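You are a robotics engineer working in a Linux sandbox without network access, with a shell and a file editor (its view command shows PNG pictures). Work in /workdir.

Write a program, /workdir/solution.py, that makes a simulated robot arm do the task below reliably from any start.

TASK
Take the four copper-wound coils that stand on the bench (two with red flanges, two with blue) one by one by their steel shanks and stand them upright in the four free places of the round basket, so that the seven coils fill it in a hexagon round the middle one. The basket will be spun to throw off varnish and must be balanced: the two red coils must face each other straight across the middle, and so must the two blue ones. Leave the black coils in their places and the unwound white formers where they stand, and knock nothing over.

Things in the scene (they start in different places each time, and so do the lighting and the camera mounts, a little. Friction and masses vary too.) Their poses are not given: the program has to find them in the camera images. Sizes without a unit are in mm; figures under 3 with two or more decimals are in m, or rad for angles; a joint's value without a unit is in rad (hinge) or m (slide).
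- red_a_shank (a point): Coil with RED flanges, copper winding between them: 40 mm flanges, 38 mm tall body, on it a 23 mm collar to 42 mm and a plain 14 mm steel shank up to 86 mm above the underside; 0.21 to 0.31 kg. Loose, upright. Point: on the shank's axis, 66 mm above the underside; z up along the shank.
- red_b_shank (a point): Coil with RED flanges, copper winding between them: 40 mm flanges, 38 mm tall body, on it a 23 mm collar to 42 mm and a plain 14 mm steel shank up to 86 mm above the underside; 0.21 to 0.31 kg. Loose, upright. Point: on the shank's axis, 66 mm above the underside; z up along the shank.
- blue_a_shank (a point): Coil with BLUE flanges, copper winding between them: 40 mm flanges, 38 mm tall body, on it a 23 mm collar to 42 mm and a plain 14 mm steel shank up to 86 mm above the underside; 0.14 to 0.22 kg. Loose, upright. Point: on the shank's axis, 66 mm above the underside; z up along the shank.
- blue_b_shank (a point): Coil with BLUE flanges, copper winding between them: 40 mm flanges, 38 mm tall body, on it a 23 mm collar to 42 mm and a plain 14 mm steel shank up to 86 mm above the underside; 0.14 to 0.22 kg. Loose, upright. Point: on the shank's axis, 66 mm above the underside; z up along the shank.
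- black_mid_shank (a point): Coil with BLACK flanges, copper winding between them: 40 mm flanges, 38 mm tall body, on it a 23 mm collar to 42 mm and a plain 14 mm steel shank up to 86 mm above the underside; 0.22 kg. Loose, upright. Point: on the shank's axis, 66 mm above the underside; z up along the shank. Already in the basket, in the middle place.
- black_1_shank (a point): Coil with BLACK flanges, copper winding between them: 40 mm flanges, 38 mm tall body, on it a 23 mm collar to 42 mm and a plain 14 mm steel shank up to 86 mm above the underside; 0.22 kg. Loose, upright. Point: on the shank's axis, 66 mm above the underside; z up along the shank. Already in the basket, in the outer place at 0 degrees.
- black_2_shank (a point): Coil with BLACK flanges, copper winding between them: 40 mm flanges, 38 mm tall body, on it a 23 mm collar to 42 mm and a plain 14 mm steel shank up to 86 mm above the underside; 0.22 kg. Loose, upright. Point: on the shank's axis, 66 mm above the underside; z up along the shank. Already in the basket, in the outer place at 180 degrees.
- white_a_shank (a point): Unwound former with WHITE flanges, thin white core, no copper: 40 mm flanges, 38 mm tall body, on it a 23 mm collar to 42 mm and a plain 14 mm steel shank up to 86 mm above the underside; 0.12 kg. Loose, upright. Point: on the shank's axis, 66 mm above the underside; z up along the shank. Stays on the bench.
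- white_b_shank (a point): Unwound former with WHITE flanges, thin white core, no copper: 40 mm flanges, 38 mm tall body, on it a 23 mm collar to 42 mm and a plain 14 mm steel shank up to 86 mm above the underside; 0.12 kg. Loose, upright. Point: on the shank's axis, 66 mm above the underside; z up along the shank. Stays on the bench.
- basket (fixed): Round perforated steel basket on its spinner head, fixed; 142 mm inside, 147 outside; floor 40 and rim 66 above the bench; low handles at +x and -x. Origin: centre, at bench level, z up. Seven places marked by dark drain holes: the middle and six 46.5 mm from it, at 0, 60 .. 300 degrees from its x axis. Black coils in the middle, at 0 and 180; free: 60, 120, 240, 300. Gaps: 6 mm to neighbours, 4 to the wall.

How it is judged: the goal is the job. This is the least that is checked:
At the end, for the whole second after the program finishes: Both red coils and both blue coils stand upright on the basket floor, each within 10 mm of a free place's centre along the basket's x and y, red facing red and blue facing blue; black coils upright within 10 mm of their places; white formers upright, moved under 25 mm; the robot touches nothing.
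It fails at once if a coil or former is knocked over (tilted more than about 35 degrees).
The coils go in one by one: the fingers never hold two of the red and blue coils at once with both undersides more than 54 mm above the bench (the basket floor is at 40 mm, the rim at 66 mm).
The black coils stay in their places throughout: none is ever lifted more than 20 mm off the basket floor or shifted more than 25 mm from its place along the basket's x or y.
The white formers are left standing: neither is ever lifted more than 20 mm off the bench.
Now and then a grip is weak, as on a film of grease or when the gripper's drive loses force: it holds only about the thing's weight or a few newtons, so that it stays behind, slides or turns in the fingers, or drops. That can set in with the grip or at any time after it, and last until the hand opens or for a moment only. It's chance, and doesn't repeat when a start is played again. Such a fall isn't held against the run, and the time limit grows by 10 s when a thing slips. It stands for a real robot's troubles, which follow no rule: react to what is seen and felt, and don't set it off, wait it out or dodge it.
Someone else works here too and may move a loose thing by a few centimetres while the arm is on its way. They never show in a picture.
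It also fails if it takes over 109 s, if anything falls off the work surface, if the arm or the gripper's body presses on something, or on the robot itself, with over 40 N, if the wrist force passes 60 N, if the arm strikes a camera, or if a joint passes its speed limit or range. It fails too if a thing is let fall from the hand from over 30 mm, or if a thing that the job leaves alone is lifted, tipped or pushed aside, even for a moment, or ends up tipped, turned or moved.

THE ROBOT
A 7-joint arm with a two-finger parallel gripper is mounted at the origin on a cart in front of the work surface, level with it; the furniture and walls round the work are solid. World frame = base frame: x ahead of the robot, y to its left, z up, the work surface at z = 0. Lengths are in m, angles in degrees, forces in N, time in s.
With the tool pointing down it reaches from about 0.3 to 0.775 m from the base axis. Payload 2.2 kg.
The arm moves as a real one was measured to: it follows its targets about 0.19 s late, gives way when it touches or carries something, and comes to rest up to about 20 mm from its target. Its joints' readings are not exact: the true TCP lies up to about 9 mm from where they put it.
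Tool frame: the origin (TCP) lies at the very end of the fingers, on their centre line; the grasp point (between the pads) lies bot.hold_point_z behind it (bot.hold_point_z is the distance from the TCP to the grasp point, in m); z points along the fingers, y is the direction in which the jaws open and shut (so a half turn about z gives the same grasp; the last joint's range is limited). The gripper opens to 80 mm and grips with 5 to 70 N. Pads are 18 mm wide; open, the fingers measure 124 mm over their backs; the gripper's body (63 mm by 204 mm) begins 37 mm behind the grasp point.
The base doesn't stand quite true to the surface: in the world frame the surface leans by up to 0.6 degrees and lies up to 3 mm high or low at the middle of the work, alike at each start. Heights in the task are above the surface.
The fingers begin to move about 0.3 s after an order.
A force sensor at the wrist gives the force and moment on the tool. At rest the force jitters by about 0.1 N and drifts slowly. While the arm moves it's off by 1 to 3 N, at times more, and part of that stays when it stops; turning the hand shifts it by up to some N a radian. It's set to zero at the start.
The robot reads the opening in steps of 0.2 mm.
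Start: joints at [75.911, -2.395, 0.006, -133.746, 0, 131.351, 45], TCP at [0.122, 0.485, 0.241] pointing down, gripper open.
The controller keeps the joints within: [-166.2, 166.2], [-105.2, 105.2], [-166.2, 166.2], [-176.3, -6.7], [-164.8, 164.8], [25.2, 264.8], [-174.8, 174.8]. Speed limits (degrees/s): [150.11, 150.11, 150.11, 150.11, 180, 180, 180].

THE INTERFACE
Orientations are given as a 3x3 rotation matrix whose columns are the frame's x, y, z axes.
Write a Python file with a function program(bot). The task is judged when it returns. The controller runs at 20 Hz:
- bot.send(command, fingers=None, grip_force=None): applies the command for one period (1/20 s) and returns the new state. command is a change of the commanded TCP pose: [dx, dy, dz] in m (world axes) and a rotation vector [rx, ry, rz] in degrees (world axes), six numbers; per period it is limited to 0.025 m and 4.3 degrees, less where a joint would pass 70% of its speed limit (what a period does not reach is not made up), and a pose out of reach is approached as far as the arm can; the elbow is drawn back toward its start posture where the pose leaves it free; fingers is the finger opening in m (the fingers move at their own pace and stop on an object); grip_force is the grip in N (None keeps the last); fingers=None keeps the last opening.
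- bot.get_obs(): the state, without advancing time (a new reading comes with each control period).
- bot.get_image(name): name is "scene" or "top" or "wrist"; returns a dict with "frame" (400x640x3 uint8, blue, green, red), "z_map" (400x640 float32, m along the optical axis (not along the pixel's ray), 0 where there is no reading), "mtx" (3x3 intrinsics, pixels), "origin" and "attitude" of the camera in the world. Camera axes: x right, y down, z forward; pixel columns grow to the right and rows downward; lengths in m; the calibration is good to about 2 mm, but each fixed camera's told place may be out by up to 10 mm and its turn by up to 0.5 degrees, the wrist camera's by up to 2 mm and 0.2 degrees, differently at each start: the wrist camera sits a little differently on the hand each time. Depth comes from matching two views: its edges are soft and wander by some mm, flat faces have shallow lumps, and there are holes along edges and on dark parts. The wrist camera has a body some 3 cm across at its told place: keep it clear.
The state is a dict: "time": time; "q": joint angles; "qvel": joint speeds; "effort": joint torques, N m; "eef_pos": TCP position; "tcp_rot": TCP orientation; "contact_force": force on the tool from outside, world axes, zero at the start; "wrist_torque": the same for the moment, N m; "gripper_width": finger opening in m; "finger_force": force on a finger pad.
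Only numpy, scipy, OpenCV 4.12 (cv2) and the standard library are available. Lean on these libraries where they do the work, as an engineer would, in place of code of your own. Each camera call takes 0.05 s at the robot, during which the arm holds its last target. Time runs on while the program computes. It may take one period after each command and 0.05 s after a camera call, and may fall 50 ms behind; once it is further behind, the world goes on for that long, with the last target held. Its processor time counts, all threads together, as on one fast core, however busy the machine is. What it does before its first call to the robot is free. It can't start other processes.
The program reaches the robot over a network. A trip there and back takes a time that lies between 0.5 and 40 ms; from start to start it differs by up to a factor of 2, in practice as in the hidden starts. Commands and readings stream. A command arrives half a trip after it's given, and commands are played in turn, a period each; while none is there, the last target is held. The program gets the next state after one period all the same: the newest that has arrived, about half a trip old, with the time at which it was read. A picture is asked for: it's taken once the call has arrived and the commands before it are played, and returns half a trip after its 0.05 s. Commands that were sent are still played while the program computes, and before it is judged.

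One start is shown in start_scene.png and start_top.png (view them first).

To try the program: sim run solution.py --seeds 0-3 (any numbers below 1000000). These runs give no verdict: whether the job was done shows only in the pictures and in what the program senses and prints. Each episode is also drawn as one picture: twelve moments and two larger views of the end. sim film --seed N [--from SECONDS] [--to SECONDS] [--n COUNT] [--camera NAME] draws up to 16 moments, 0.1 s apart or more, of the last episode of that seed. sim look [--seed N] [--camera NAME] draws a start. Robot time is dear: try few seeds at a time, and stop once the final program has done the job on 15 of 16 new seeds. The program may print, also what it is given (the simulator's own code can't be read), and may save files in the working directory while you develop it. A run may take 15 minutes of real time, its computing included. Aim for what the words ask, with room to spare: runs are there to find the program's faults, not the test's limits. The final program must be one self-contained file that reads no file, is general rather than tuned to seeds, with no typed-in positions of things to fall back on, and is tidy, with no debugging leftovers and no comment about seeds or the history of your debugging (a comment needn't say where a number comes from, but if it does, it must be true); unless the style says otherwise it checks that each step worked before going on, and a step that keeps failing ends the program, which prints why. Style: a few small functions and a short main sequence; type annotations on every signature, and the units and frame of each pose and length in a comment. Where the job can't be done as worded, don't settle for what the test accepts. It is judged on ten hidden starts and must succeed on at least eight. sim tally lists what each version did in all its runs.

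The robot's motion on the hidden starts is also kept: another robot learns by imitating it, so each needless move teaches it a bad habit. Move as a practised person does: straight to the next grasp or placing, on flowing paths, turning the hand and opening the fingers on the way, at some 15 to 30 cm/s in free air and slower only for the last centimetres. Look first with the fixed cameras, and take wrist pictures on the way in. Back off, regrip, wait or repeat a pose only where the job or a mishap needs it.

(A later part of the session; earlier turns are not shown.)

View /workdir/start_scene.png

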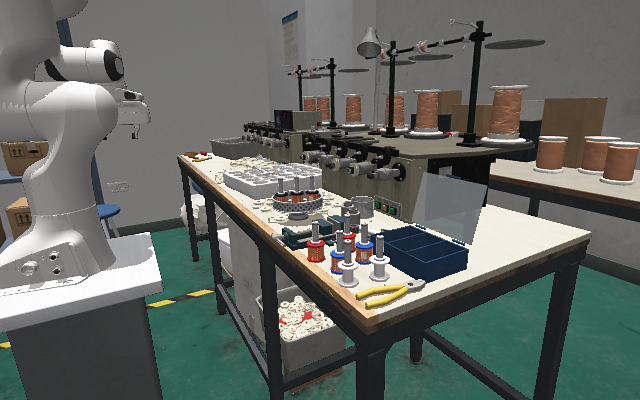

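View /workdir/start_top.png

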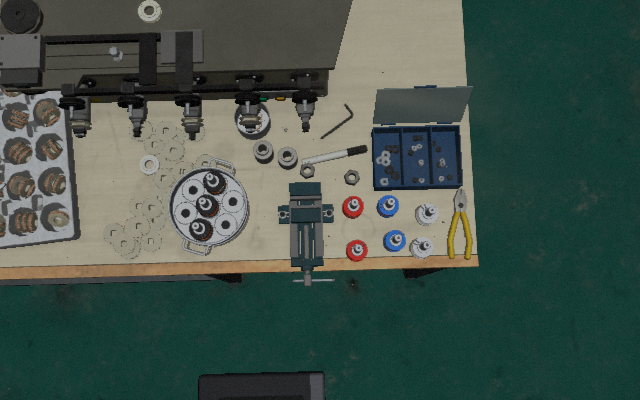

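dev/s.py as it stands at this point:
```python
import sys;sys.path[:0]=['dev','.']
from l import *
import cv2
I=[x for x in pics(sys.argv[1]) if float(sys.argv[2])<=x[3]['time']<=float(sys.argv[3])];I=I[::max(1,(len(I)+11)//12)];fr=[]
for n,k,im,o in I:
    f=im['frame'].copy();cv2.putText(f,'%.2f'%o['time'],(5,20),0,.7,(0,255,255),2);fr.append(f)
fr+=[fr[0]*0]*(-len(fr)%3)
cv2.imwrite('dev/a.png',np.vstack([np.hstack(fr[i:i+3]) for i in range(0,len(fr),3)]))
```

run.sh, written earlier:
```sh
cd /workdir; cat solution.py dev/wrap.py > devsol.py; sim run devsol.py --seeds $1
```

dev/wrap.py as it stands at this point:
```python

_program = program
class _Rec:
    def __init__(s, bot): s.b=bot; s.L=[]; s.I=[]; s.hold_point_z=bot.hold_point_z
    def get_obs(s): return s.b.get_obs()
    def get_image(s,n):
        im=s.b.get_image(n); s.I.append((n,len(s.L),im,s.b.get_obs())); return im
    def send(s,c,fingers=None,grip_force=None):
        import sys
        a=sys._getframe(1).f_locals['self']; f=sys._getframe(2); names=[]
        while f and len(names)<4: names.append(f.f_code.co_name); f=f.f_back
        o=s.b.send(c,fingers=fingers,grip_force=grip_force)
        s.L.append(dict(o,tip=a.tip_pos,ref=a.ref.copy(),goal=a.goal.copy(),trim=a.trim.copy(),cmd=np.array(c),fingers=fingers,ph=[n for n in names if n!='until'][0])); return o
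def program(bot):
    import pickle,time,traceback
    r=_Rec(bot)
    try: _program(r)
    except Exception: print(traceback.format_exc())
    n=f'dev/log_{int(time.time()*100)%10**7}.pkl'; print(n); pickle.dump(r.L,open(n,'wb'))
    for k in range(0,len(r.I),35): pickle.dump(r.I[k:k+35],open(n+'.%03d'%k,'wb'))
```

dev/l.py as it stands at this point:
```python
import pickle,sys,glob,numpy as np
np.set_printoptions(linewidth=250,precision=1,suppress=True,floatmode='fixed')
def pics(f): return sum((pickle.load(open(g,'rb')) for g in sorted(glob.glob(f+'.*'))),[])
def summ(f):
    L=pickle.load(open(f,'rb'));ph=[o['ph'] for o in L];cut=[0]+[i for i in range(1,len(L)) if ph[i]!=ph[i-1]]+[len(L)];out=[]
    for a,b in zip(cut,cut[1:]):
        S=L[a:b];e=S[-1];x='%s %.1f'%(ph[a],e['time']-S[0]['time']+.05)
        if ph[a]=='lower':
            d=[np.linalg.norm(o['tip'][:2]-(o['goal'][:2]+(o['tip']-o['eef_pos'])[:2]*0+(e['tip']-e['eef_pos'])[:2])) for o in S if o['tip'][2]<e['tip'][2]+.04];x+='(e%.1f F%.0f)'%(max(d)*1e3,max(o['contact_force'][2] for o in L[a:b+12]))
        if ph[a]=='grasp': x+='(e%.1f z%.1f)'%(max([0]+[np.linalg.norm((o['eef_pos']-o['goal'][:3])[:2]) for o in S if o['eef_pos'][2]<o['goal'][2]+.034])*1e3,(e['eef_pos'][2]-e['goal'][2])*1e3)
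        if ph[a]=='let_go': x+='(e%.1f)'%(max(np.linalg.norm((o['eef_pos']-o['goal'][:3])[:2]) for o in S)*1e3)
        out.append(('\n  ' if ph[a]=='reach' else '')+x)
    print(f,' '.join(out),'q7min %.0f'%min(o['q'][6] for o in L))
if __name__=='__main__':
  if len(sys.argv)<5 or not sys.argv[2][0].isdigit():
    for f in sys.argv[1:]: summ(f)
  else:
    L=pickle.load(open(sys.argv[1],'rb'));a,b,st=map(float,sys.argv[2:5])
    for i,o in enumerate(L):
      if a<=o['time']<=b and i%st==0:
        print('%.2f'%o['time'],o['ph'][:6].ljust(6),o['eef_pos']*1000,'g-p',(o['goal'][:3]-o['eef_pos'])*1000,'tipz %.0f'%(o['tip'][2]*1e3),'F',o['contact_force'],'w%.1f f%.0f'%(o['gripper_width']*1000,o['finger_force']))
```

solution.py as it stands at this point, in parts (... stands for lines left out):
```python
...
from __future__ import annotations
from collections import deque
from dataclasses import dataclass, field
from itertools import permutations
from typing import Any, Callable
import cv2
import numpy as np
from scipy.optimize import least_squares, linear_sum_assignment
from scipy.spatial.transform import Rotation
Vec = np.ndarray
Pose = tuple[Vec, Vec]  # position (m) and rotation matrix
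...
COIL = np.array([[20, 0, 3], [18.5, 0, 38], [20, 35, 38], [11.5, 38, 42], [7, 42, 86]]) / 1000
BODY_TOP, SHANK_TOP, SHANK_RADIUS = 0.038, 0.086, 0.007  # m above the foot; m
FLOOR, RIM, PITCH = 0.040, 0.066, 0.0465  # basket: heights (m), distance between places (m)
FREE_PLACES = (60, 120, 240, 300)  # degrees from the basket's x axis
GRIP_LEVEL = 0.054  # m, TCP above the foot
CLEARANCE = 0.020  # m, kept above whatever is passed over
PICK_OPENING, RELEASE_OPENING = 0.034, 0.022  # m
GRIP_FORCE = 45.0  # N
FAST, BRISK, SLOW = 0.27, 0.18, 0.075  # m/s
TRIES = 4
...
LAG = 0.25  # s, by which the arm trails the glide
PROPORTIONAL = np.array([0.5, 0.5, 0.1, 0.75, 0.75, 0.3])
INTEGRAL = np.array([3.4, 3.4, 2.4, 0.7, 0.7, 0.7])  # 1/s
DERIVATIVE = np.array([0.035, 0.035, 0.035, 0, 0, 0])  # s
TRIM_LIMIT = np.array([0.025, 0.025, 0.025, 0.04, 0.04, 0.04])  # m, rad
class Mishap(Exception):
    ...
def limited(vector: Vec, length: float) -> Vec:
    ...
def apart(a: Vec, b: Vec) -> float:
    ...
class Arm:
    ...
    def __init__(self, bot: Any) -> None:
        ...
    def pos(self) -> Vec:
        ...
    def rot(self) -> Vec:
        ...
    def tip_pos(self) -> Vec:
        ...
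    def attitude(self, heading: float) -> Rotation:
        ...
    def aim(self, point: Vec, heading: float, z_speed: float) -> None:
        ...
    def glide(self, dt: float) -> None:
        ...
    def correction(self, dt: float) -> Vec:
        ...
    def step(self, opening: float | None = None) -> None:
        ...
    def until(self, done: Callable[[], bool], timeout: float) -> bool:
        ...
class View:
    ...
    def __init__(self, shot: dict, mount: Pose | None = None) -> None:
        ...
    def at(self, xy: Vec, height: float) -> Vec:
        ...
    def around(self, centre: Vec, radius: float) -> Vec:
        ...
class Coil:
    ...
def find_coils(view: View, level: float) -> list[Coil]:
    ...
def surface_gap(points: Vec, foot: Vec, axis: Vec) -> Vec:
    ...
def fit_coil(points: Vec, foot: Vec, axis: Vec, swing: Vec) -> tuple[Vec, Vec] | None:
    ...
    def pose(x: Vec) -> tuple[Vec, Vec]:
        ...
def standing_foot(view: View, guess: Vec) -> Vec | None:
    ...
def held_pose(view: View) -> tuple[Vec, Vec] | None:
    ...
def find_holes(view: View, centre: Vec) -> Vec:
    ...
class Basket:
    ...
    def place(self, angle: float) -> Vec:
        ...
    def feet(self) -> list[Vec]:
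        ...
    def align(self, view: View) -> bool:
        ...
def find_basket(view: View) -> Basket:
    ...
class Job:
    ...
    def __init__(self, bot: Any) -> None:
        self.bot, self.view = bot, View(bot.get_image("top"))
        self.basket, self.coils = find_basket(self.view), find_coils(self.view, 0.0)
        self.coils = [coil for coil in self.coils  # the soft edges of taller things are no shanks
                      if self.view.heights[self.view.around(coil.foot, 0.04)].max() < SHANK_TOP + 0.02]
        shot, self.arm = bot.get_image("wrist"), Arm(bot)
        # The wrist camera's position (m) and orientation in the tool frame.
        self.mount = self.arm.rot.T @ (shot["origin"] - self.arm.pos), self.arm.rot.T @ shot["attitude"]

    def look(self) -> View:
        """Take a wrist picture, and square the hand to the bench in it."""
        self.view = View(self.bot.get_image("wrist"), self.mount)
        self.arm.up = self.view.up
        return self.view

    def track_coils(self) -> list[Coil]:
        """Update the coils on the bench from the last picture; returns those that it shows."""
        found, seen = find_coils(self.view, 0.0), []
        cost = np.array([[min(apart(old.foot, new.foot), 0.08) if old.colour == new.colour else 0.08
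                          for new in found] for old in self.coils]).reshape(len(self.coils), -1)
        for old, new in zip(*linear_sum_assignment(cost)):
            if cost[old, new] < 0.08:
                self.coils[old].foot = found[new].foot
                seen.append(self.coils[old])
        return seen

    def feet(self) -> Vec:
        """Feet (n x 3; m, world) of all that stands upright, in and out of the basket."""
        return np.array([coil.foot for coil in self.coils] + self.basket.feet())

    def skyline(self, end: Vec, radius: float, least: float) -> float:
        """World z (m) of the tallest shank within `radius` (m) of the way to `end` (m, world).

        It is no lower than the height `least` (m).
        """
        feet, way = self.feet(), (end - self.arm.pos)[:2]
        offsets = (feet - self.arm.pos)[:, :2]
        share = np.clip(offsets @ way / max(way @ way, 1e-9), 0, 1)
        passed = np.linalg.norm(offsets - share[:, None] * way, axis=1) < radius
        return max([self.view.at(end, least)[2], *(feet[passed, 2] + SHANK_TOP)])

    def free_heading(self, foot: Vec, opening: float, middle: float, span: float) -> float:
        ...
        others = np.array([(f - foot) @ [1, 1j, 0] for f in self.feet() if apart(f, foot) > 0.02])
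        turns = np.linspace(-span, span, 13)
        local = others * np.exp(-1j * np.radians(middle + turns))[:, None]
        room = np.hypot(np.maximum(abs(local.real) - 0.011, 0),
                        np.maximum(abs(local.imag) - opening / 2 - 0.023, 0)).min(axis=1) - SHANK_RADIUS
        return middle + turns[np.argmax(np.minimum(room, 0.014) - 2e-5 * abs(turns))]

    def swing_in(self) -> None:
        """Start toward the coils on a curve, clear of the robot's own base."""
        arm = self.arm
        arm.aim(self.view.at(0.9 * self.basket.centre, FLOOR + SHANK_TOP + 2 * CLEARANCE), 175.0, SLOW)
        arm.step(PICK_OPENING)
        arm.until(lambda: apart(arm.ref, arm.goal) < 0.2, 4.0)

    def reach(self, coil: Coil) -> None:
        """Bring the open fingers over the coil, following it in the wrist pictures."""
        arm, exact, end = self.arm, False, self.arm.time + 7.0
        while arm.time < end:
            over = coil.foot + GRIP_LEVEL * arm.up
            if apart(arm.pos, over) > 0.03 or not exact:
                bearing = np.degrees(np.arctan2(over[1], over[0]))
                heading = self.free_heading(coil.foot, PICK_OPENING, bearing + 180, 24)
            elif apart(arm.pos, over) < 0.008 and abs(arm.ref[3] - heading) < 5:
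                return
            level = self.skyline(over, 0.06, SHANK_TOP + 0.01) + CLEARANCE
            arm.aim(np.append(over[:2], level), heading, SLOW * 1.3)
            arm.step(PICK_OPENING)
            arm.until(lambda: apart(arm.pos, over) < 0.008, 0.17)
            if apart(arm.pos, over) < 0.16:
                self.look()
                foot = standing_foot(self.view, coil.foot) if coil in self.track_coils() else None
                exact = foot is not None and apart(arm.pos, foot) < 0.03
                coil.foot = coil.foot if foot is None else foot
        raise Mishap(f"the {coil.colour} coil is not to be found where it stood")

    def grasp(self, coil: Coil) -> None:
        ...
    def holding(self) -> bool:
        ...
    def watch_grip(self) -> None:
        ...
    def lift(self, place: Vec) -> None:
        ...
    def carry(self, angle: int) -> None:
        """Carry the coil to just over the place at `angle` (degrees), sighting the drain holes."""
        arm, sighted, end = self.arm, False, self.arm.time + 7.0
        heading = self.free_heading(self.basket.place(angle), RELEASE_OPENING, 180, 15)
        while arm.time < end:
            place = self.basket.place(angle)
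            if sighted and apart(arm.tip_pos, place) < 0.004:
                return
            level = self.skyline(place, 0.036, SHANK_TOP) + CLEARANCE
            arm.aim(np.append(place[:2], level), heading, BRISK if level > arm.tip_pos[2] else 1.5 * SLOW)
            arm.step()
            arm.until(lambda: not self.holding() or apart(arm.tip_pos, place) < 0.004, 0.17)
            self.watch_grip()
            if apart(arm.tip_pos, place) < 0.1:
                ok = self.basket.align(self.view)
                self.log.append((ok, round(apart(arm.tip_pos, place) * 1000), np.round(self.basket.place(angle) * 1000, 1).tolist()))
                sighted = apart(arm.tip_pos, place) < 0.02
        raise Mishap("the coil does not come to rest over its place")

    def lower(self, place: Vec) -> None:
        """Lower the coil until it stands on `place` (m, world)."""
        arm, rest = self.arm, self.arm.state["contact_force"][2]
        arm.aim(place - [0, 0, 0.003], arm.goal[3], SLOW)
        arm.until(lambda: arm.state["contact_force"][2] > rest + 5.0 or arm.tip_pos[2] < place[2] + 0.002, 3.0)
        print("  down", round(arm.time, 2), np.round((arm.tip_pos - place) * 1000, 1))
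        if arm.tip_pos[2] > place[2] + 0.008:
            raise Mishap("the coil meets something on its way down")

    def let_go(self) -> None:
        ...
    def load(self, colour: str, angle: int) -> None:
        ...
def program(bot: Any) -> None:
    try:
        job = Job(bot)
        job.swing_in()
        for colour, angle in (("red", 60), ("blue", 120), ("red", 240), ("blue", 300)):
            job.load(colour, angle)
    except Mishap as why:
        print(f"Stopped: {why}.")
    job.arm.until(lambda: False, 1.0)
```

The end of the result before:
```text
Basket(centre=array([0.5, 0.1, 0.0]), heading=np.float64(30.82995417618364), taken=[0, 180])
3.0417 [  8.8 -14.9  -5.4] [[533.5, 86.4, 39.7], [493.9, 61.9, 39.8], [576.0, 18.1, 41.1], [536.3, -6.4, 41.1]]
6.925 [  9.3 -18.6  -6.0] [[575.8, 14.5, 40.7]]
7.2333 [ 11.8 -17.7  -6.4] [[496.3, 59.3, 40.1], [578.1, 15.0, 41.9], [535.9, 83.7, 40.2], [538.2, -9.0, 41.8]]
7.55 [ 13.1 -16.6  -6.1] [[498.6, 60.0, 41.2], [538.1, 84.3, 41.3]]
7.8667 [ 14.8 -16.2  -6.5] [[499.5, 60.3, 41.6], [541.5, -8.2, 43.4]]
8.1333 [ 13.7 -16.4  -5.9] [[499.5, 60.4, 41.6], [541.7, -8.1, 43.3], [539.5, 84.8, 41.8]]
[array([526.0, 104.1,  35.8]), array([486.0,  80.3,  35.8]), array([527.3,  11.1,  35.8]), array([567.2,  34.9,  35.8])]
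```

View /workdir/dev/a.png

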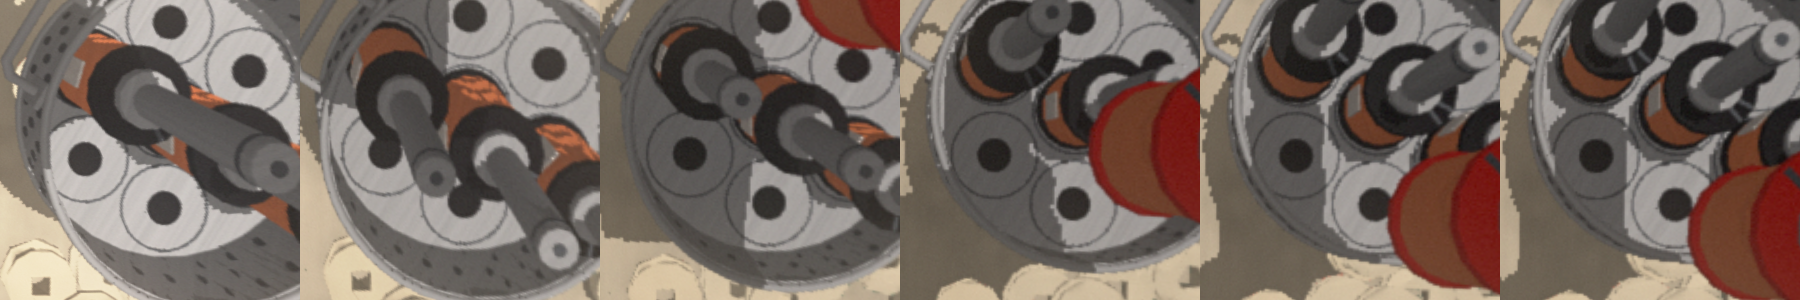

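```bash
cd /workdir; python3 - <<'E'
s=open('solution.py').read()
def rep(a,b):
    global s
    assert a in s,a
    s=s.replace(a,b)
a=s.index('    def track_coils(');b=s.index('    def feet(self) -> Vec')
s=s[:a]+'''    def track_coils(self) -> list[Coil]:
        """Update the coils on the bench from the last picture; returns those that it shows."""
        found = [coil for coil in find_coils(self.view, 0.0) if apart(coil.foot, self.basket.centre) > 0.09]
        far = 0.09  # m
        cost = np.array([[min(apart(old.foot, new.foot), far) if old.colour == new.colour else far
                          for new in found] for old in self.coils]).reshape(len(self.coils), len(found))
        pairs = [(self.coils[i], found[j]) for i, j in zip(*linear_sum_assignment(cost ** 2))
                 if cost[i, j] < far]
        if not self.registered:  # shift all that the top camera found to where the arm sees it
            if len(pairs) < 3:
                return []
            shift = np.median([new.foot - old.foot for old, new in pairs], axis=0)
            print("shift", np.round(shift * 1000), len(pairs))
            self.basket.centre, self.registered = self.basket.centre + shift, True
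            for coil in self.coils:
                coil.foot = coil.foot + shift
        for old, new in pairs:
            old.foot = new.foot
        return [old for old, _ in pairs]

'''+s[b:]
rep('''        shot, self.arm = bot''','''        self.registered = self.sighted = False
        shot, self.arm = bot''')
rep("self.skyline(over, 0.06, SHANK_TOP + 0.01)","self.skyline(over, 0.08, SHANK_TOP + 0.01)")
rep("if apart(arm.pos, over) < 0.16:","if apart(arm.pos, over) < 0.2:")
rep("arm.until(lambda: apart(arm.pos, over) < 0.008, 0.17)","arm.until(lambda: False, 0.17)")
rep('''            elif apart(arm.pos, over) < 0.008 and''','''            elif apart(arm.pos, over) < 0.01 and''')
rep('''            if sighted and apart(arm.tip_pos, place) < 0.004:
                return
            level = self.skyline(place, 0.036, SHANK_TOP) + CLEARANCE''','''            level = self.skyline(place, 0.036, SHANK_TOP + 0.008) + CLEARANCE''')
rep('''            arm.step()
            arm.until(lambda: not self.holding() or apart(arm.tip_pos, place) < 0.004, 0.17)
''','''            arm.step()
            over = arm.until(lambda: self.sighted and apart(arm.tip_pos, place) < 0.007
                             and apart(arm.ref, arm.goal) < 0.003, 0.17)
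''')
rep('''                sighted = apart(arm.tip_pos, place) < 0.02
''','''                self.sighted |= ok
            if over and apart(self.basket.place(angle), place) < 0.003:
                return
''')
rep("arm, sighted, end = self.arm, False, self.arm.time + 7.0\n        heading","arm, end = self.arm, self.arm.time + 7.0\n        heading")
rep("if apart(arm.tip_pos, place) < 0.1:","if apart(arm.tip_pos, place) < 0.13:")
rep("place - [0, 0, 0.003]","place - [0, 0, 0.002]")
rep("place[2] + 0.002, 3.0)","place[2] + 0.003, 3.0)")
rep('''        for colour, angle in (("red", 60), ("blue", 120), ("red", 240), ("blue", 300)):
''','''        for colour, angle in job.plan():
''')
rep('''    def swing_in(''','''    def plan(self) -> list[tuple[str, int]]:
        """Colours and places (degrees) in loading order, opposite places getting like colours.

        The side away from the coils is filled first, and on each side the place away from the
        robot, so that no coil hides a hole from the wrist camera.
        """
        pile = np.mean([coil.foot for coil in self.coils if coil.colour != "other"], axis=0)
        sides = sorted((FREE_PLACES[:2], FREE_PLACES[2:]),
                       key=lambda side: -sum(apart(self.basket.place(angle), pile) for angle in side))
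        return [("red" if angle % 180 == 60 else "blue", angle) for side in sides
                for angle in sorted(side, key=lambda angle: -self.basket.place(angle)[0])]

    def swing_in(''')
open('solution.py','w').write(s)
w=open('dev/wrap.py').read()
w=w.replace("tip=a.tip_pos,","tip=o['eef_pos']+o['tcp_rot']@a.tip,tipgoal=a.goal[:3]+a.attitude(a.goal[3]).apply(a.tip),vel=a.velocity.copy(),t0=a.time,")
open('dev/wrap.py','w').write(w)
w=open('dev/l.py').read()
w=w.replace("(o['goal'][:2]+(o['tip']-o['eef_pos'])[:2]*0+(e['tip']-e['eef_pos'])[:2])","o['tipgoal'][:2]")
open('dev/l.py','w').write(w)
E
mkdir -p dev/old; mv dev/log_* dev/old; bash dev/run.sh 1-4 | cut -c1-1000; python3 dev/l.py dev/log_*.pkl
```

```text
seed 1: ran (38.32 s)
  peaks (forces smoothed over 0.04 s; joint_speed as a share of its limit): {'wrist_N': 4.19, 'joint_speed': 0.52}
  printed:
    shift [ 11. -14.   9.] 4
      down 9.27 [-0.6 -0.3  2. ]
    [(5.6, [-0.8, -0.6, 51.9, 2.0]), (6.02, [-0.5, -0.7, 52.0, 1.5]), (6.33, [-0.7, -0.6, 52.0, 1.9]), (6.64, [-0.8, -0.6, 51.9, 2.1]), (6.96, [-0.6, -0.7, 52.1, 1.7]), (True, 118, [535.6, 83.4, 41.0]), (7.28, [-0.6, -0.7, 52.1, 1.6]), (True, 31, [537.7, 83.9, 41.7]), (7.58, [-0.7, -0.6, 52.0, 1.7]), (True, 8, [538.5, 84.2, 42.0]), (7.7, [-0.7, -0.7, 52.0, 1.9]), (True, 7, [538.6, 84.2, 42.1])]
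    placed red 60 [-1.3 -0.7 -0.8]
      down 17.99 [-0.8  0.   2.7]
    [(14.19, [0.2, -0.4, 52.8, 1.1]), (14.61, [0.2, -0.4, 52.8, 0.9]), (14.93, [0.1, -0.5, 52.8, 1.0]), (15.23, [0.2, -0.3, 52.8, 1.0]), (15.54, [0.3, -0.4, 52.8, 0.8]), (15.86, [0.2, -0.3, 52.9, 1.1]), (True, 77, [496.5, 59.7, 40.3]), (16.18, [0.2, -0.5, 52.8, 1.2]), (True, 17, [497.5, 60.4, 41.1]), (16.33, [0.0, -0.5, 52.7, 1.2]), (True, 5, [497.9, 60.9, 41.2])]
    placed blue 120 [-1.5 -0.7 -0.4]
      down 26.71 [ 1.3 -0.3  1.5]
    [(22.88, [0.2, -0.6, 52.5, 1.2]), (23.44, [0.1, -0.7, 52.4, 1.0]), (23.76, [0.1, -0.7, 52.4, 1.2]), (24.07, [0.1, -0.6, 52.4, 1.3]), (24.39, [0.0, -0.5, 52.4, 1.2]), (24.7, [-0.0, -0.5, 52.4, 1.4]), (True, 115, [576.0, 14.7, 40.7]), (25.02, [0.3, -0.8, 52.6, 0.8]), (True, 37, [578.0, 14.7, 41.7]), (25.33, [0.1, -0.6, 52.4, 1.2]), (True, 8, [578.6, 14.9, 42.1]), (25.45, [0.1, -0.6, 52.5, 1.1]), (True, 6, [578.9, 14.8, 42.1])]
    placed blue 300 [ 1.1 -0.9 -0.1]
      down 35.0 [0.5 0.1 2. ]
    [(31.6, [0.5, -0.4, 53.0, 0.8]), (32.01, [0.5, -0.4, 53.1, 0.7]), (32.32, [0.3, -0.4, 52.9, 1.3]), (32.63, [0.5, -0.3, 53.0, 1.0]), (32.95, [0.5, -0.6, 53.0, 0.9]), (33.26, [0.4, -0.5, 53.0, 0.9]), (True, 83, [536.0, -9.5, 40.7]), (33.57, [0.6, -0.3, 53.1, 0.6]), (True, 20, [537.8, -9.1, 41.6]), (33.78, [0.6, -0.5, 53.0, 0.6]), (True, 6, [538.5, -8.6, 41.8])]
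    placed red 240 [ 0.1 -0.9 -0.3]
    dev/log_2555505.pkl
seed 2: ran (37.82 s)
  peaks (forces smoothed over 0.04 s; joint_speed as a share of its limit): {'wrist_N': 3.98, 'joint_speed': 0.52}; upsets: ['red_a was moved 19 mm at 3.5 s']
  printed:
    shift [-11. -10.  -6.] 6
      down 10.43 [-0.4 -0.   2.7]
    [(6.22, [-0.6, 1.1, 52.6, 1.5]), (6.78, [-0.7, 1.2, 52.5, 1.8]), (7.08, [-0.6, 1.1, 52.5, 1.6]), (7.39, [-0.7, 1.2, 52.5, 1.7]), (7.7, [-0.8, 1.1, 52.5, 1.9]), (8.02, [-0.7, 1.2, 52.6, 1.5]), (True, 122, [563.1, 24.9, 40.5]), (8.33, [-0.6, 1.1, 52.6, 1.7]), (True, 46, [565.3, 24.8, 41.4]), (8.65, [-0.7, 1.1, 52.5, 2.0]), (True, 10, [566.1, 24.4, 41.7]), (8.77, [-0.6, 1.0, 52.6, 1.6]), (True, 7, [566.2, 24.2, 41.8])]
    placed red 60 [-1.3 -0.6 -0.3]
      down 18.51 [-0.8  0.1  2.7]
    [(14.88, [-1.6, 0.9, 53.8, 1.1]), (15.35, [-1.6, 0.9, 53.8, 1.1]), (15.67, [-1.6, 1.0, 53.8, 1.2]), (15.97, [-1.5, 0.9, 53.7, 1.0]), (16.28, [-1.7, 0.8, 53.7, 1.3]), (True, 93, [523.1, 47.3, 41.1]), (16.59, [-1.7, 0.9, 53.7, 1.3]), (True, 23, [524.8, 47.1, 41.8]), (16.85, [-1.7, 1.1, 53.7, 1.2]), (True, 6, [525.3, 47.0, 41.9])]
    placed blue 120 [-1.9 -1.  -1.1]
      down 26.32 [-0.5  0.3  2.8]
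    [(23.16, [-0.3, 0.8, 52.2, 1.0]), (23.72, [-0.4, 1.0, 52.2, 1.1]), (24.03, [-0.5, 0.8, 52.2, 1.3]), (24.35, [-0.2, 0.8, 52.2, 1.0]), (24.67, [-0.5, 0.8, 52.1, 1.5]), (True, 66, [525.0, -45.1, 40.7]), (24.98, [-0.2, 0.9, 52.1, 1.0]), (True, 11, [526.5, -45.7, 40.8]), (25.1, [-0.3, 0.9, 52.3, 1.2]), (True, 6, [526.6, -45.9, 40.9])]
    placed blue 300 [-1.1 -0.8  0.3]
      down 34.5 [-0.1  0.   2.6]
    [(30.97, [0.3, 0.9, 53.1, 1.2]), (31.53, [0.5, 1.0, 53.1, 0.6]), (31.85, [0.3, 0.8, 53.1, 0.9]), (32.16, [0.4, 1.1, 53.1, 0.6]), (32.47, [0.3, 0.8, 53.1, 1.1]), (32.77, [0.4, 1.0, 53.1, 0.8]), (True, 71, [483.8, -22.9, 40.5]), (33.08, [0.3, 0.9, 53.0, 1.0]), (True, 16, [485.4, -23.0, 41.1]), (33.29, [0.2, 0.8, 52.9, 1.3]), (False, 6, [485.4, -23.0, 41.1])]
    placed red 240 [-1.  -0.2 -0.3]
    dev/log_2562514.pkl
seed 3: ran (37.52 s, 0.13 s of it while the program computed)
  peaks (forces smoothed over 0.04 s; joint_speed as a share of its limit): {'wrist_N': 3.93, 'joint_speed': 0.52}; upsets: ['red_a was moved 25 mm at 3.1 s']
  printed:
    shift [-1.  4. -2.] 5
      down 10.35 [-0.5  0.2  1.9]
    [(6.23, [-3.6, 0.9, 52.7, 1.5]), (6.8, [-3.7, 0.8, 52.9, 1.5]), (7.11, [-3.9, 0.8, 52.7, 1.9]), (7.42, [-3.6, 0.9, 52.7, 1.4]), (7.72, [-3.7, 1.0, 52.7, 1.5]), (8.03, [-3.8, 1.1, 52.8, 1.6]), (True, 104, [532.9, 37.4, 42.3]), (8.35, [-3.7, 1.1, 52.6, 1.5]), (True, 30, [534.8, 38.1, 42.8]), (8.67, [-3.8, 0.8, 52.7, 1.5]), (True, 8, [535.4, 38.4, 43.2]), (8.78, [-3.7, 0.9, 52.7, 1.5]), (True, 7, [535.5, 38.3, 43.2])]
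    placed red 60 [-1.2 -1.  -1.1]
      down 18.26 [-0.9  0.2  2.3]
    [(14.82, [-1.5, 0.5, 53.6, 1.3]), (15.18, [-1.3, 0.8, 53.7, 1.0]), (15.5, [-1.3, 0.8, 53.7, 0.8]), (15.82, [-1.3, 0.7, 53.5, 1.2]), (16.12, [-1.2, 0.7, 53.6, 1.1]), (True, 66, [487.5, 33.5, 42.2]), (16.43, [-1.4, 0.8, 53.7, 1.1]), (True, 12, [488.8, 34.2, 43.4]), (16.59, [-1.4, 0.7, 53.5, 1.1]), (True, 6, [488.9, 34.4, 43.4])]
    placed blue 120 [-2.  -0.8 -1.8]
      down 26.19 [ 1.6 -0.2  1.5]
    [(22.94, [-0.4, 0.6, 52.5, 1.2]), (23.5, [-0.4, 0.6, 52.5, 1.1]), (23.82, [-0.4, 0.9, 53.2, 1.0]), (24.13, [-0.5, 0.7, 55.5, 1.2]), (24.45, [-0.5, 0.6, 55.6, 1.3]), (True, 66, [540.7, -41.9, 42.0]), (24.77, [-0.4, 0.7, 55.6, 1.1]), (True, 11, [541.6, -41.9, 42.6]), (24.93, [-0.4, 0.9, 55.6, 1.0]), (True, 7, [541.9, -41.8, 42.8])]
    placed blue 300 [ 0.8 -1.  -0.2]
      down 34.07 [0.8 0.  2.2]
    [(30.77, [0.7, 0.8, 52.5, 0.9]), (31.18, [0.7, 1.0, 52.7, 0.7]), (31.49, [0.7, 0.8, 52.6, 0.9]), (31.8, [0.7, 0.9, 52.6, 0.9]), (32.11, [0.5, 0.9, 52.5, 1.0]), (True, 129, [492.0, -47.0, 41.0]), (32.42, [0.8, 0.9, 52.5, 0.7]), (True, 50, [494.5, -46.3, 42.0]), (32.73, [0.4, 0.7, 52.5, 1.1]), (True, 9, [495.2, -45.9, 42.4]), (32.85, [0.7, 0.9, 52.6, 0.7]), (True, 5, [495.4, -45.8, 42.5])]
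    placed red 240 [ 0.2 -0.8 -0.6]
    dev/log_2555408.pkl
seed 4: ran (38.99 s)
  peaks (forces smoothed over 0.04 s; joint_speed as a share of its limit): {'wrist_N': 4.67, 'joint_speed': 0.52}
  printed:
    shift [ 6. -6. 12.] 6
      down 10.03 [-0.1 -0.1  2.8]
    [(6.06, [-0.5, 0.4, 52.2, 1.8]), (6.62, [-0.5, 0.6, 51.9, 1.6]), (6.93, [-0.6, 0.5, 52.1, 1.7]), (7.25, [-0.6, 0.6, 52.1, 1.8]), (7.57, [-0.5, 0.6, 52.0, 1.9]), (7.88, [-0.6, 0.6, 52.0, 1.7]), (True, 72, [597.8, 35.6, 39.5]), (8.19, [-0.6, 0.5, 52.0, 1.8]), (True, 15, [599.0, 35.5, 40.1]), (8.36, [-0.6, 0.8, 52.1, 1.8]), (True, 6, [599.3, 35.5, 40.2])]
    placed red 60 [-1.1 -0.9 -0.1]
      down 18.83 [-0.7 -0.   2.1]
    [(14.71, [0.0, 0.4, 52.6, 1.1]), (15.28, [-0.1, 0.7, 52.6, 1.3]), (15.58, [-0.1, 0.5, 52.7, 1.3]), (15.9, [-0.2, 0.6, 52.6, 1.3]), (16.22, [-0.1, 0.6, 52.6, 1.1]), (16.52, [-0.2, 0.5, 52.6, 1.3]), (True, 75, [556.7, 58.0, 39.5]), (16.84, [-0.1, 0.6, 52.7, 1.1]), (True, 18, [558.4, 58.5, 40.2]), (17.16, [-0.1, 0.6, 52.7, 1.3]), (True, 7, [559.0, 58.7, 40.4]), (17.32, [-0.2, 0.7, 52.6, 1.3]), (True, 7, [559.0, 58.6, 40.4])]
    placed blue 120 [-1.4 -1.3 -1. ]
      down 27.48 [ 1.1 -0.3  1.6]
    [(24.02, [0.5, 0.5, 52.5, 1.2]), (24.43, [0.4, 0.7, 52.7, 1.2]), (24.74, [0.4, 0.6, 52.6, 1.3]), (25.06, [0.3, 0.7, 52.6, 1.3]), (25.38, [0.3, 0.5, 52.5, 1.5]), (25.68, [0.2, 0.6, 52.5, 1.5]), (True, 71, [557.3, -34.8, 38.7]), (26.0, [0.4, 0.6, 52.5, 1.3]), (True, 14, [558.8, -34.3, 39.4]), (26.22, [0.4, 0.6, 52.5, 1.1]), (True, 7, [559.2, -34.5, 39.1])]
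    placed blue 300 [ 1.  -0.8  0.8]
      down 35.67 [0.3 0.1 2.5]
    [(32.16, [0.4, 0.6, 53.1, 1.1]), (32.73, [0.4, 0.6, 53.0, 1.0]), (33.03, [0.5, 0.7, 53.1, 1.0]), (33.35, [0.4, 0.8, 53.1, 1.2]), (33.67, [0.4, 0.6, 53.1, 1.3]), (33.98, [0.3, 0.6, 53.1, 1.3]), (True, 74, [516.8, -11.8, 38.6]), (34.29, [0.5, 0.6, 53.1, 1.0]), (True, 16, [518.4, -11.3, 39.3]), (34.46, [0.4, 0.6, 53.1, 1.1]), (False, 6, [518.4, -11.3, 39.3])]
    placed red 240 [-0.2 -0.7 -0.1]
    dev/log_2556995.pkl
seed 1 drawn, picture: /workdir/pics/film_14_1.png
seed 2 drawn, picture: /workdir/pics/film_14_2.png
seed 3 drawn, picture: /workdir/pics/film_14_3.png
seed 4 drawn, picture: /workdir/pics/film_14_4.png
4 run
dev/log_2555408.pkl swing_in 1.8 
  reach 2.7 grasp 1.3(e2.9 z-1.4) lift 0.7 carry 2.2 lower 1.5(e1.9 F-0) let_go 1.0(e1.2) 
  reach 1.7 grasp 1.3(e2.5 z-0.4) lift 0.5 carry 1.7 lower 1.6(e1.0 F-0) let_go 0.9(e1.1) 
  reach 1.9 grasp 1.3(e1.6 z-1.6) lift 0.7 carry 1.7 lower 1.2(e2.3 F0) let_go 0.9(e2.3) 
  reach 1.9 grasp 1.3(e1.5 z-1.4) lift 0.5 carry 1.9 lower 1.2(e1.7 F0) let_go 0.9(e1.9) program 0.9 q7min -160
dev/log_2555505.pkl swing_in 1.6 
  reach 2.2 grasp 1.3(e2.4 z-1.9) lift 0.5 carry 1.9 lower 1.5(e1.4 F0) let_go 1.0(e0.8) 
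  reach 2.2 grasp 1.3(e1.2 z-1.1) lift 0.5 carry 2.0 lower 1.6(e0.9 F11) let_go 1.0(e1.2) 
  reach 2.2 grasp 1.3(e1.9 z-1.4) lift 0.7 carry 2.3 lower 1.2(e1.8 F0) let_go 1.0(e1.9) 
  reach 2.2 grasp 1.3(e1.6 z-0.9) lift 0.5 carry 2.0 lower 1.1(e1.5 F3) let_go 0.9(e2.2) program 0.9 q7min -149
dev/log_2556995.pkl swing_in 1.8 
  reach 2.5 grasp 1.3(e1.7 z-1.8) lift 0.7 carry 2.0 lower 1.6(e2.9 F0) let_go 1.0(e1.5) 
  reach 1.9 grasp 1.3(e0.9 z-1.3) lift 0.7 carry 2.3 lower 1.4(e1.7 F0) let_go 1.0(e1.3) 
  reach 2.4 grasp 1.3(e1.3 z-1.3) lift 0.5 carry 2.0 lower 1.2(e2.0 F1) let_go 1.0(e2.0) 
  reach 1.9 grasp 1.3(e1.9 z-0.8) lift 0.7 carry 2.0 lower 1.2(e1.1 F1) let_go 0.9(e2.1) program 1.0 q7min -150
dev/log_2562514.pkl swing_in 1.7 
  reach 2.7 grasp 1.3(e2.1 z-1.4) lift 0.7 carry 2.2 lower 1.6(e1.9 F0) let_go 0.9(e1.1) 
  reach 1.7 grasp 1.3(e2.5 z-0.3) lift 0.6 carry 1.7 lower 1.6(e0.9 F0) let_go 0.9(e1.1) 
  reach 1.9 grasp 1.3(e1.2 z-1.7) lift 0.7 carry 1.6 lower 1.2(e1.1 F1) let_go 1.0(e4.0) 
  reach 2.0 grasp 1.3(e1.8 z-0.9) lift 0.7 carry 2.0 lower 1.1(e1.8 F1) let_go 0.9(e1.6) program 0.9 q7min -151
```

```bash
cd /workdir; python3 dev/l.py dev/log_2555408.pkl 22.3 24.6 1; python3 dev/l.py dev/log_2555408.pkl 3 6.3 2;python3 dev/s.py dev/log_2555408.pkl 2 6.4
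```

View /workdir/dev/a.png

```text
22.34 grasp  [ 455.4 -302.7   56.0] g-p [-0.4  0.2  1.6] tipz 56 F [-0.6  0.5  0.3] w34.0 f0
22.39 grasp  [ 455.5 -302.8   56.0] g-p [-0.5  0.3  1.5] tipz 56 F [-0.5  0.1 -0.1] w32.4 f0
22.44 grasp  [ 455.5 -302.7   55.9] g-p [-0.5  0.2  1.6] tipz 56 F [-0.3  0.1 -0.1] w28.6 f0
22.49 grasp  [ 455.5 -302.8   56.0] g-p [-0.5  0.3  1.5] tipz 56 F [-0.5  0.1 -0.0] w23.9 f0
22.54 grasp  [ 455.6 -302.6   55.9] g-p [-0.5  0.2  1.6] tipz 56 F [-0.3  0.2  0.3] w19.1 f0
22.59 grasp  [ 455.6 -302.6   55.9] g-p [-0.6  0.1  1.6] tipz 56 F [-0.8 -0.6  0.6] w14.1 f1
22.64 grasp  [ 455.7 -302.5   55.9] g-p [-0.6  0.1  1.6] tipz 56 F [-0.3 -0.1 -0.8] w12.9 f45
22.69 lift   [ 455.7 -302.5   55.9] g-p [  0.0   0.2 103.5] tipz 3 F [-0.5 -0.1 -0.3] w12.9 f45
22.74 lift   [ 455.7 -302.5   55.9] g-p [  0.0   0.3 103.5] tipz 4 F [ 0.1  0.0 -1.7] w12.9 f45
22.79 lift   [ 455.7 -302.6   56.2] g-p [ -0.0   0.3 103.2] tipz 4 F [-0.1  0.2 -2.2] w12.9 f45
22.84 lift   [ 455.7 -302.6   57.1] g-p [  0.0   0.3 102.3] tipz 5 F [-0.1  0.0 -2.7] w12.9 f45
22.89 lift   [ 455.8 -302.7   58.8] g-p [ -0.1   0.4 100.6] tipz 6 F [-1.0  0.4 -2.6] w12.9 f45
22.94 lift   [ 456.2 -303.0   61.4] g-p [-0.6  0.7 98.0] tipz 9 F [-0.3 -0.1 -1.7] w12.9 f45
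22.99 lift   [ 456.9 -303.4   65.1] g-p [-1.2  1.1 94.3] tipz 13 F [ 0.1 -0.4 -3.1] w12.9 f45
23.10 lift   [ 457.8 -303.6   77.1] g-p [-2.1  1.3 82.3] tipz 25 F [-1.2  0.7 -2.9] w12.9 f45
23.15 lift   [ 458.2 -303.7   84.0] g-p [-2.5  1.4 75.4] tipz 32 F [ 0.7 -0.6 -2.7] w12.9 f45
23.20 lift   [ 458.0 -303.4   91.7] g-p [-2.4  1.1 67.7] tipz 39 F [ 0.2 -0.0 -2.9] w12.9 f45
23.25 lift   [ 457.6 -303.0  101.0] g-p [-2.0  0.7 58.4] tipz 48 F [ 0.1  0.6 -2.8] w12.9 f45
23.30 lift   [ 457.4 -302.8  111.4] g-p [-1.7  0.5 48.0] tipz 59 F [ 1.1  0.2 -3.0] w12.9 f45
23.35 carry  [ 457.3 -302.8  122.4] g-p [ 86.4 262.7  41.5] tipz 70 F [ 0.6 -0.8 -1.8] w12.9 f45
23.40 carry  [ 457.4 -303.0  133.2] g-p [ 86.3 262.9  30.7] tipz 81 F [ 0.8 -0.8 -1.0] w12.9 f45
23.45 carry  [ 457.1 -303.0  142.9] g-p [ 86.6 263.0  21.0] tipz 90 F [ 0.3  0.5 -1.3] w12.9 f45
23.50 carry  [ 456.4 -302.4  151.0] g-p [ 87.3 262.3  13.0] tipz 99 F [ 0.5 -1.1 -1.4] w12.9 f45
23.55 carry  [ 455.3 -300.9  157.2] g-p [ 88.4 260.8   6.8] tipz 105 F [ 0.3 -0.6 -0.3] w12.9 f45
23.67 carry  [ 454.6 -292.2  164.8] g-p [ 89.1 252.0  -1.1] tipz 112 F [-0.5 -0.5 -1.4] w12.9 f45
23.72 carry  [ 455.5 -287.4  166.0] g-p [ 88.2 247.2  -2.4] tipz 114 F [-1.1 -0.6 -1.9] w12.9 f45
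23.77 carry  [ 457.5 -281.5  166.5] g-p [ 86.2 241.4  -2.8] tipz 114 F [-0.9 -1.9 -2.0] w12.9 f45
23.82 carry  [ 461.3 -273.2  166.5] g-p [ 82.4 233.0  -2.8] tipz 114 F [-0.9 -0.6 -1.2] w13.1 f34
23.87 carry  [ 466.4 -262.4  166.2] g-p [ 77.3 222.2  -2.5] tipz 114 F [-0.1  0.5 -1.3] w13.5 f19
23.98 carry  [ 480.0 -230.9  164.6] g-p [ 63.7 190.6   0.8] tipz 111 F [-0.0  0.4 -2.7] w12.9 f45
24.03 carry  [ 484.8 -218.0  163.8] g-p [ 58.9 177.7   1.5] tipz 111 F [ 1.6  2.1 -2.1] w12.9 f45
24.08 carry  [ 488.8 -206.2  163.5] g-p [ 54.9 165.9   1.8] tipz 110 F [ 0.5  0.6 -2.9] w12.9 f45
24.13 carry  [ 492.9 -193.9  163.8] g-p [ 50.9 153.6   1.6] tipz 111 F [-1.4 -0.2 -1.7] w12.9 f45
24.18 carry  [ 497.5 -180.8  164.3] g-p [ 46.3 140.5   1.0] tipz 111 F [-0.2  0.0 -2.8] w12.9 f45
24.30 carry  [ 508.5 -148.5  165.5] g-p [ 35.0 108.4   3.5] tipz 110 F [ 0.3  1.4 -1.9] w12.9 f45
24.35 carry  [ 511.9 -136.4  165.6] g-p [31.6 96.3  3.4] tipz 110 F [ 0.7  1.3 -2.9] w12.9 f45
24.40 carry  [ 514.8 -125.3  165.9] g-p [28.7 85.2  3.1] tipz 110 F [-1.1 -0.5 -2.1] w12.9 f45
24.45 carry  [ 517.6 -113.9  166.4] g-p [25.9 73.8  2.6] tipz 111 F [-0.8 -1.5 -1.5] w12.9 f45
24.50 carry  [ 520.6 -102.0  167.1] g-p [22.9 61.9  1.9] tipz 112 F [-1.5  0.2 -0.6] w12.9 f45
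3.07 reach  [ 438.2 -107.5  152.1] g-p [  88.5 -273.4   -3.8] tipz 152 F [-1.3 -1.0  0.8] w34.0 f0
3.17 reach  [ 445.7 -134.3  152.3] g-p [  81.0 -246.6  -29.3] tipz 152 F [-0.8  0.6 -0.7] w34.0 f0
3.27 reach  [ 454.4 -160.5  152.6] g-p [  72.3 -220.4  -29.6] tipz 153 F [-0.4  0.2 -0.0] w34.0 f0
3.37 reach  [ 465.5 -186.7  150.6] g-p [  61.3 -194.2  -27.6] tipz 151 F [-0.9 -0.9 -0.1] w34.0 f0
3.47 reach  [ 474.5 -213.1  144.2] g-p [  52.3 -167.8  -21.3] tipz 144 F [-0.6 -0.1  0.1] w34.0 f0
3.57 reach  [ 481.2 -238.8  135.5] g-p [  45.6 -142.2  -12.6] tipz 136 F [-1.8  0.5  0.6] w34.0 f0
3.73 reach  [ 493.0 -278.3  125.1] g-p [ 32.4 -97.9  -3.7] tipz 125 F [ 0.6 -0.2  0.3] w34.0 f0
3.83 reach  [ 499.5 -301.0  122.2] g-p [ 25.9 -75.2  -0.8] tipz 122 F [ 0.4  0.5 -0.9] w34.0 f0
3.92 reach  [ 506.8 -324.0  122.0] g-p [ 18.6 -52.2  -0.6] tipz 122 F [0.7 0.4 0.9] w34.0 f0
4.08 reach  [ 514.8 -352.7  121.9] g-p [-0.7 -4.4 -1.6] tipz 122 F [-0.4 -0.8  0.2] w34.0 f0
4.18 reach  [ 518.4 -362.6  120.5] g-p [-4.3  5.5 -0.2] tipz 120 F [ 0.4 -0.4 -0.9] w34.0 f0
4.35 reach  [ 519.2 -367.9  116.7] g-p [-6.0 10.1  3.2] tipz 117 F [-1.0 -0.6 -0.9] w34.0 f0
4.45 reach  [ 518.7 -367.2  115.0] g-p [-5.5  9.4  4.9] tipz 115 F [-1.0 -0.4  0.5] w34.0 f0
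4.55 reach  [ 519.2 -364.7  113.6] g-p [-6.0  6.9  6.2] tipz 114 F [-0.2  0.5  0.0] w34.0 f0
4.72 grasp  [ 517.9 -359.7  113.4] g-p [ -4.7   2.1 -54.2] tipz 113 F [-0.6  0.6 -0.2] w34.0 f0
4.82 grasp  [ 518.4 -359.0  112.2] g-p [ -5.1   1.5 -52.9] tipz 112 F [-0.3  0.3  0.1] w34.0 f0
4.98 grasp  [ 515.7 -358.4  102.4] g-p [ -2.4   1.0 -43.2] tipz 102 F [-0.7  0.2 -0.4] w34.0 f0
5.08 grasp  [ 513.3 -358.0   94.0] g-p [ -0.0   0.6 -34.8] tipz 94 F [-0.3 -0.9  0.7] w34.0 f0
5.18 grasp  [ 512.9 -357.0   82.9] g-p [  0.5  -0.4 -23.7] tipz 83 F [-0.7 -0.6  0.1] w34.0 f0
5.28 grasp  [ 512.7 -355.9   71.2] g-p [  0.7  -1.5 -12.0] tipz 71 F [-0.2 -0.3 -1.5] w34.0 f0
5.38 grasp  [ 511.8 -355.3   62.4] g-p [ 1.5 -2.0 -3.2] tipz 62 F [ 0.3  0.1 -0.6] w34.0 f0
5.48 grasp  [ 511.0 -355.7   58.5] g-p [ 2.3 -1.6  0.7] tipz 58 F [-0.5 -0.1 -0.6] w34.0 f0
5.58 grasp  [ 510.8 -356.8   58.1] g-p [ 2.5 -0.6  1.1] tipz 58 F [-0.3 -0.0 -0.0] w34.0 f0
5.68 grasp  [ 510.7 -357.5   57.8] g-p [2.6 0.2 1.4] tipz 58 F [-0.5 -0.1 -0.0] w32.4 f0
5.78 grasp  [ 510.9 -357.3   57.5] g-p [ 2.4 -0.1  1.7] tipz 57 F [-0.2 -0.3 -0.1] w23.9 f0
5.88 grasp  [ 511.3 -356.8   57.8] g-p [ 2.0 -0.6  1.4] tipz 58 F [-0.5  1.5  0.3] w14.1 f1
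5.98 lift   [ 511.6 -356.4   57.8] g-p [ -0.5   0.2 141.0] tipz 5 F [-0.5 -0.0 -1.1] w12.9 f45
6.08 lift   [ 511.5 -356.5   58.1] g-p [ -0.4   0.3 140.7] tipz 5 F [-0.4 -0.2 -3.8] w12.9 f45
6.18 lift   [ 511.2 -356.8   60.5] g-p [ -0.1   0.6 138.3] tipz 8 F [-0.3 -0.4 -3.6] w12.9 f45
6.28 lift   [ 512.7 -357.8   66.8] g-p [ -1.6   1.6 132.0] tipz 14 F [-0.7  0.6 -3.9] w12.9 f45
```

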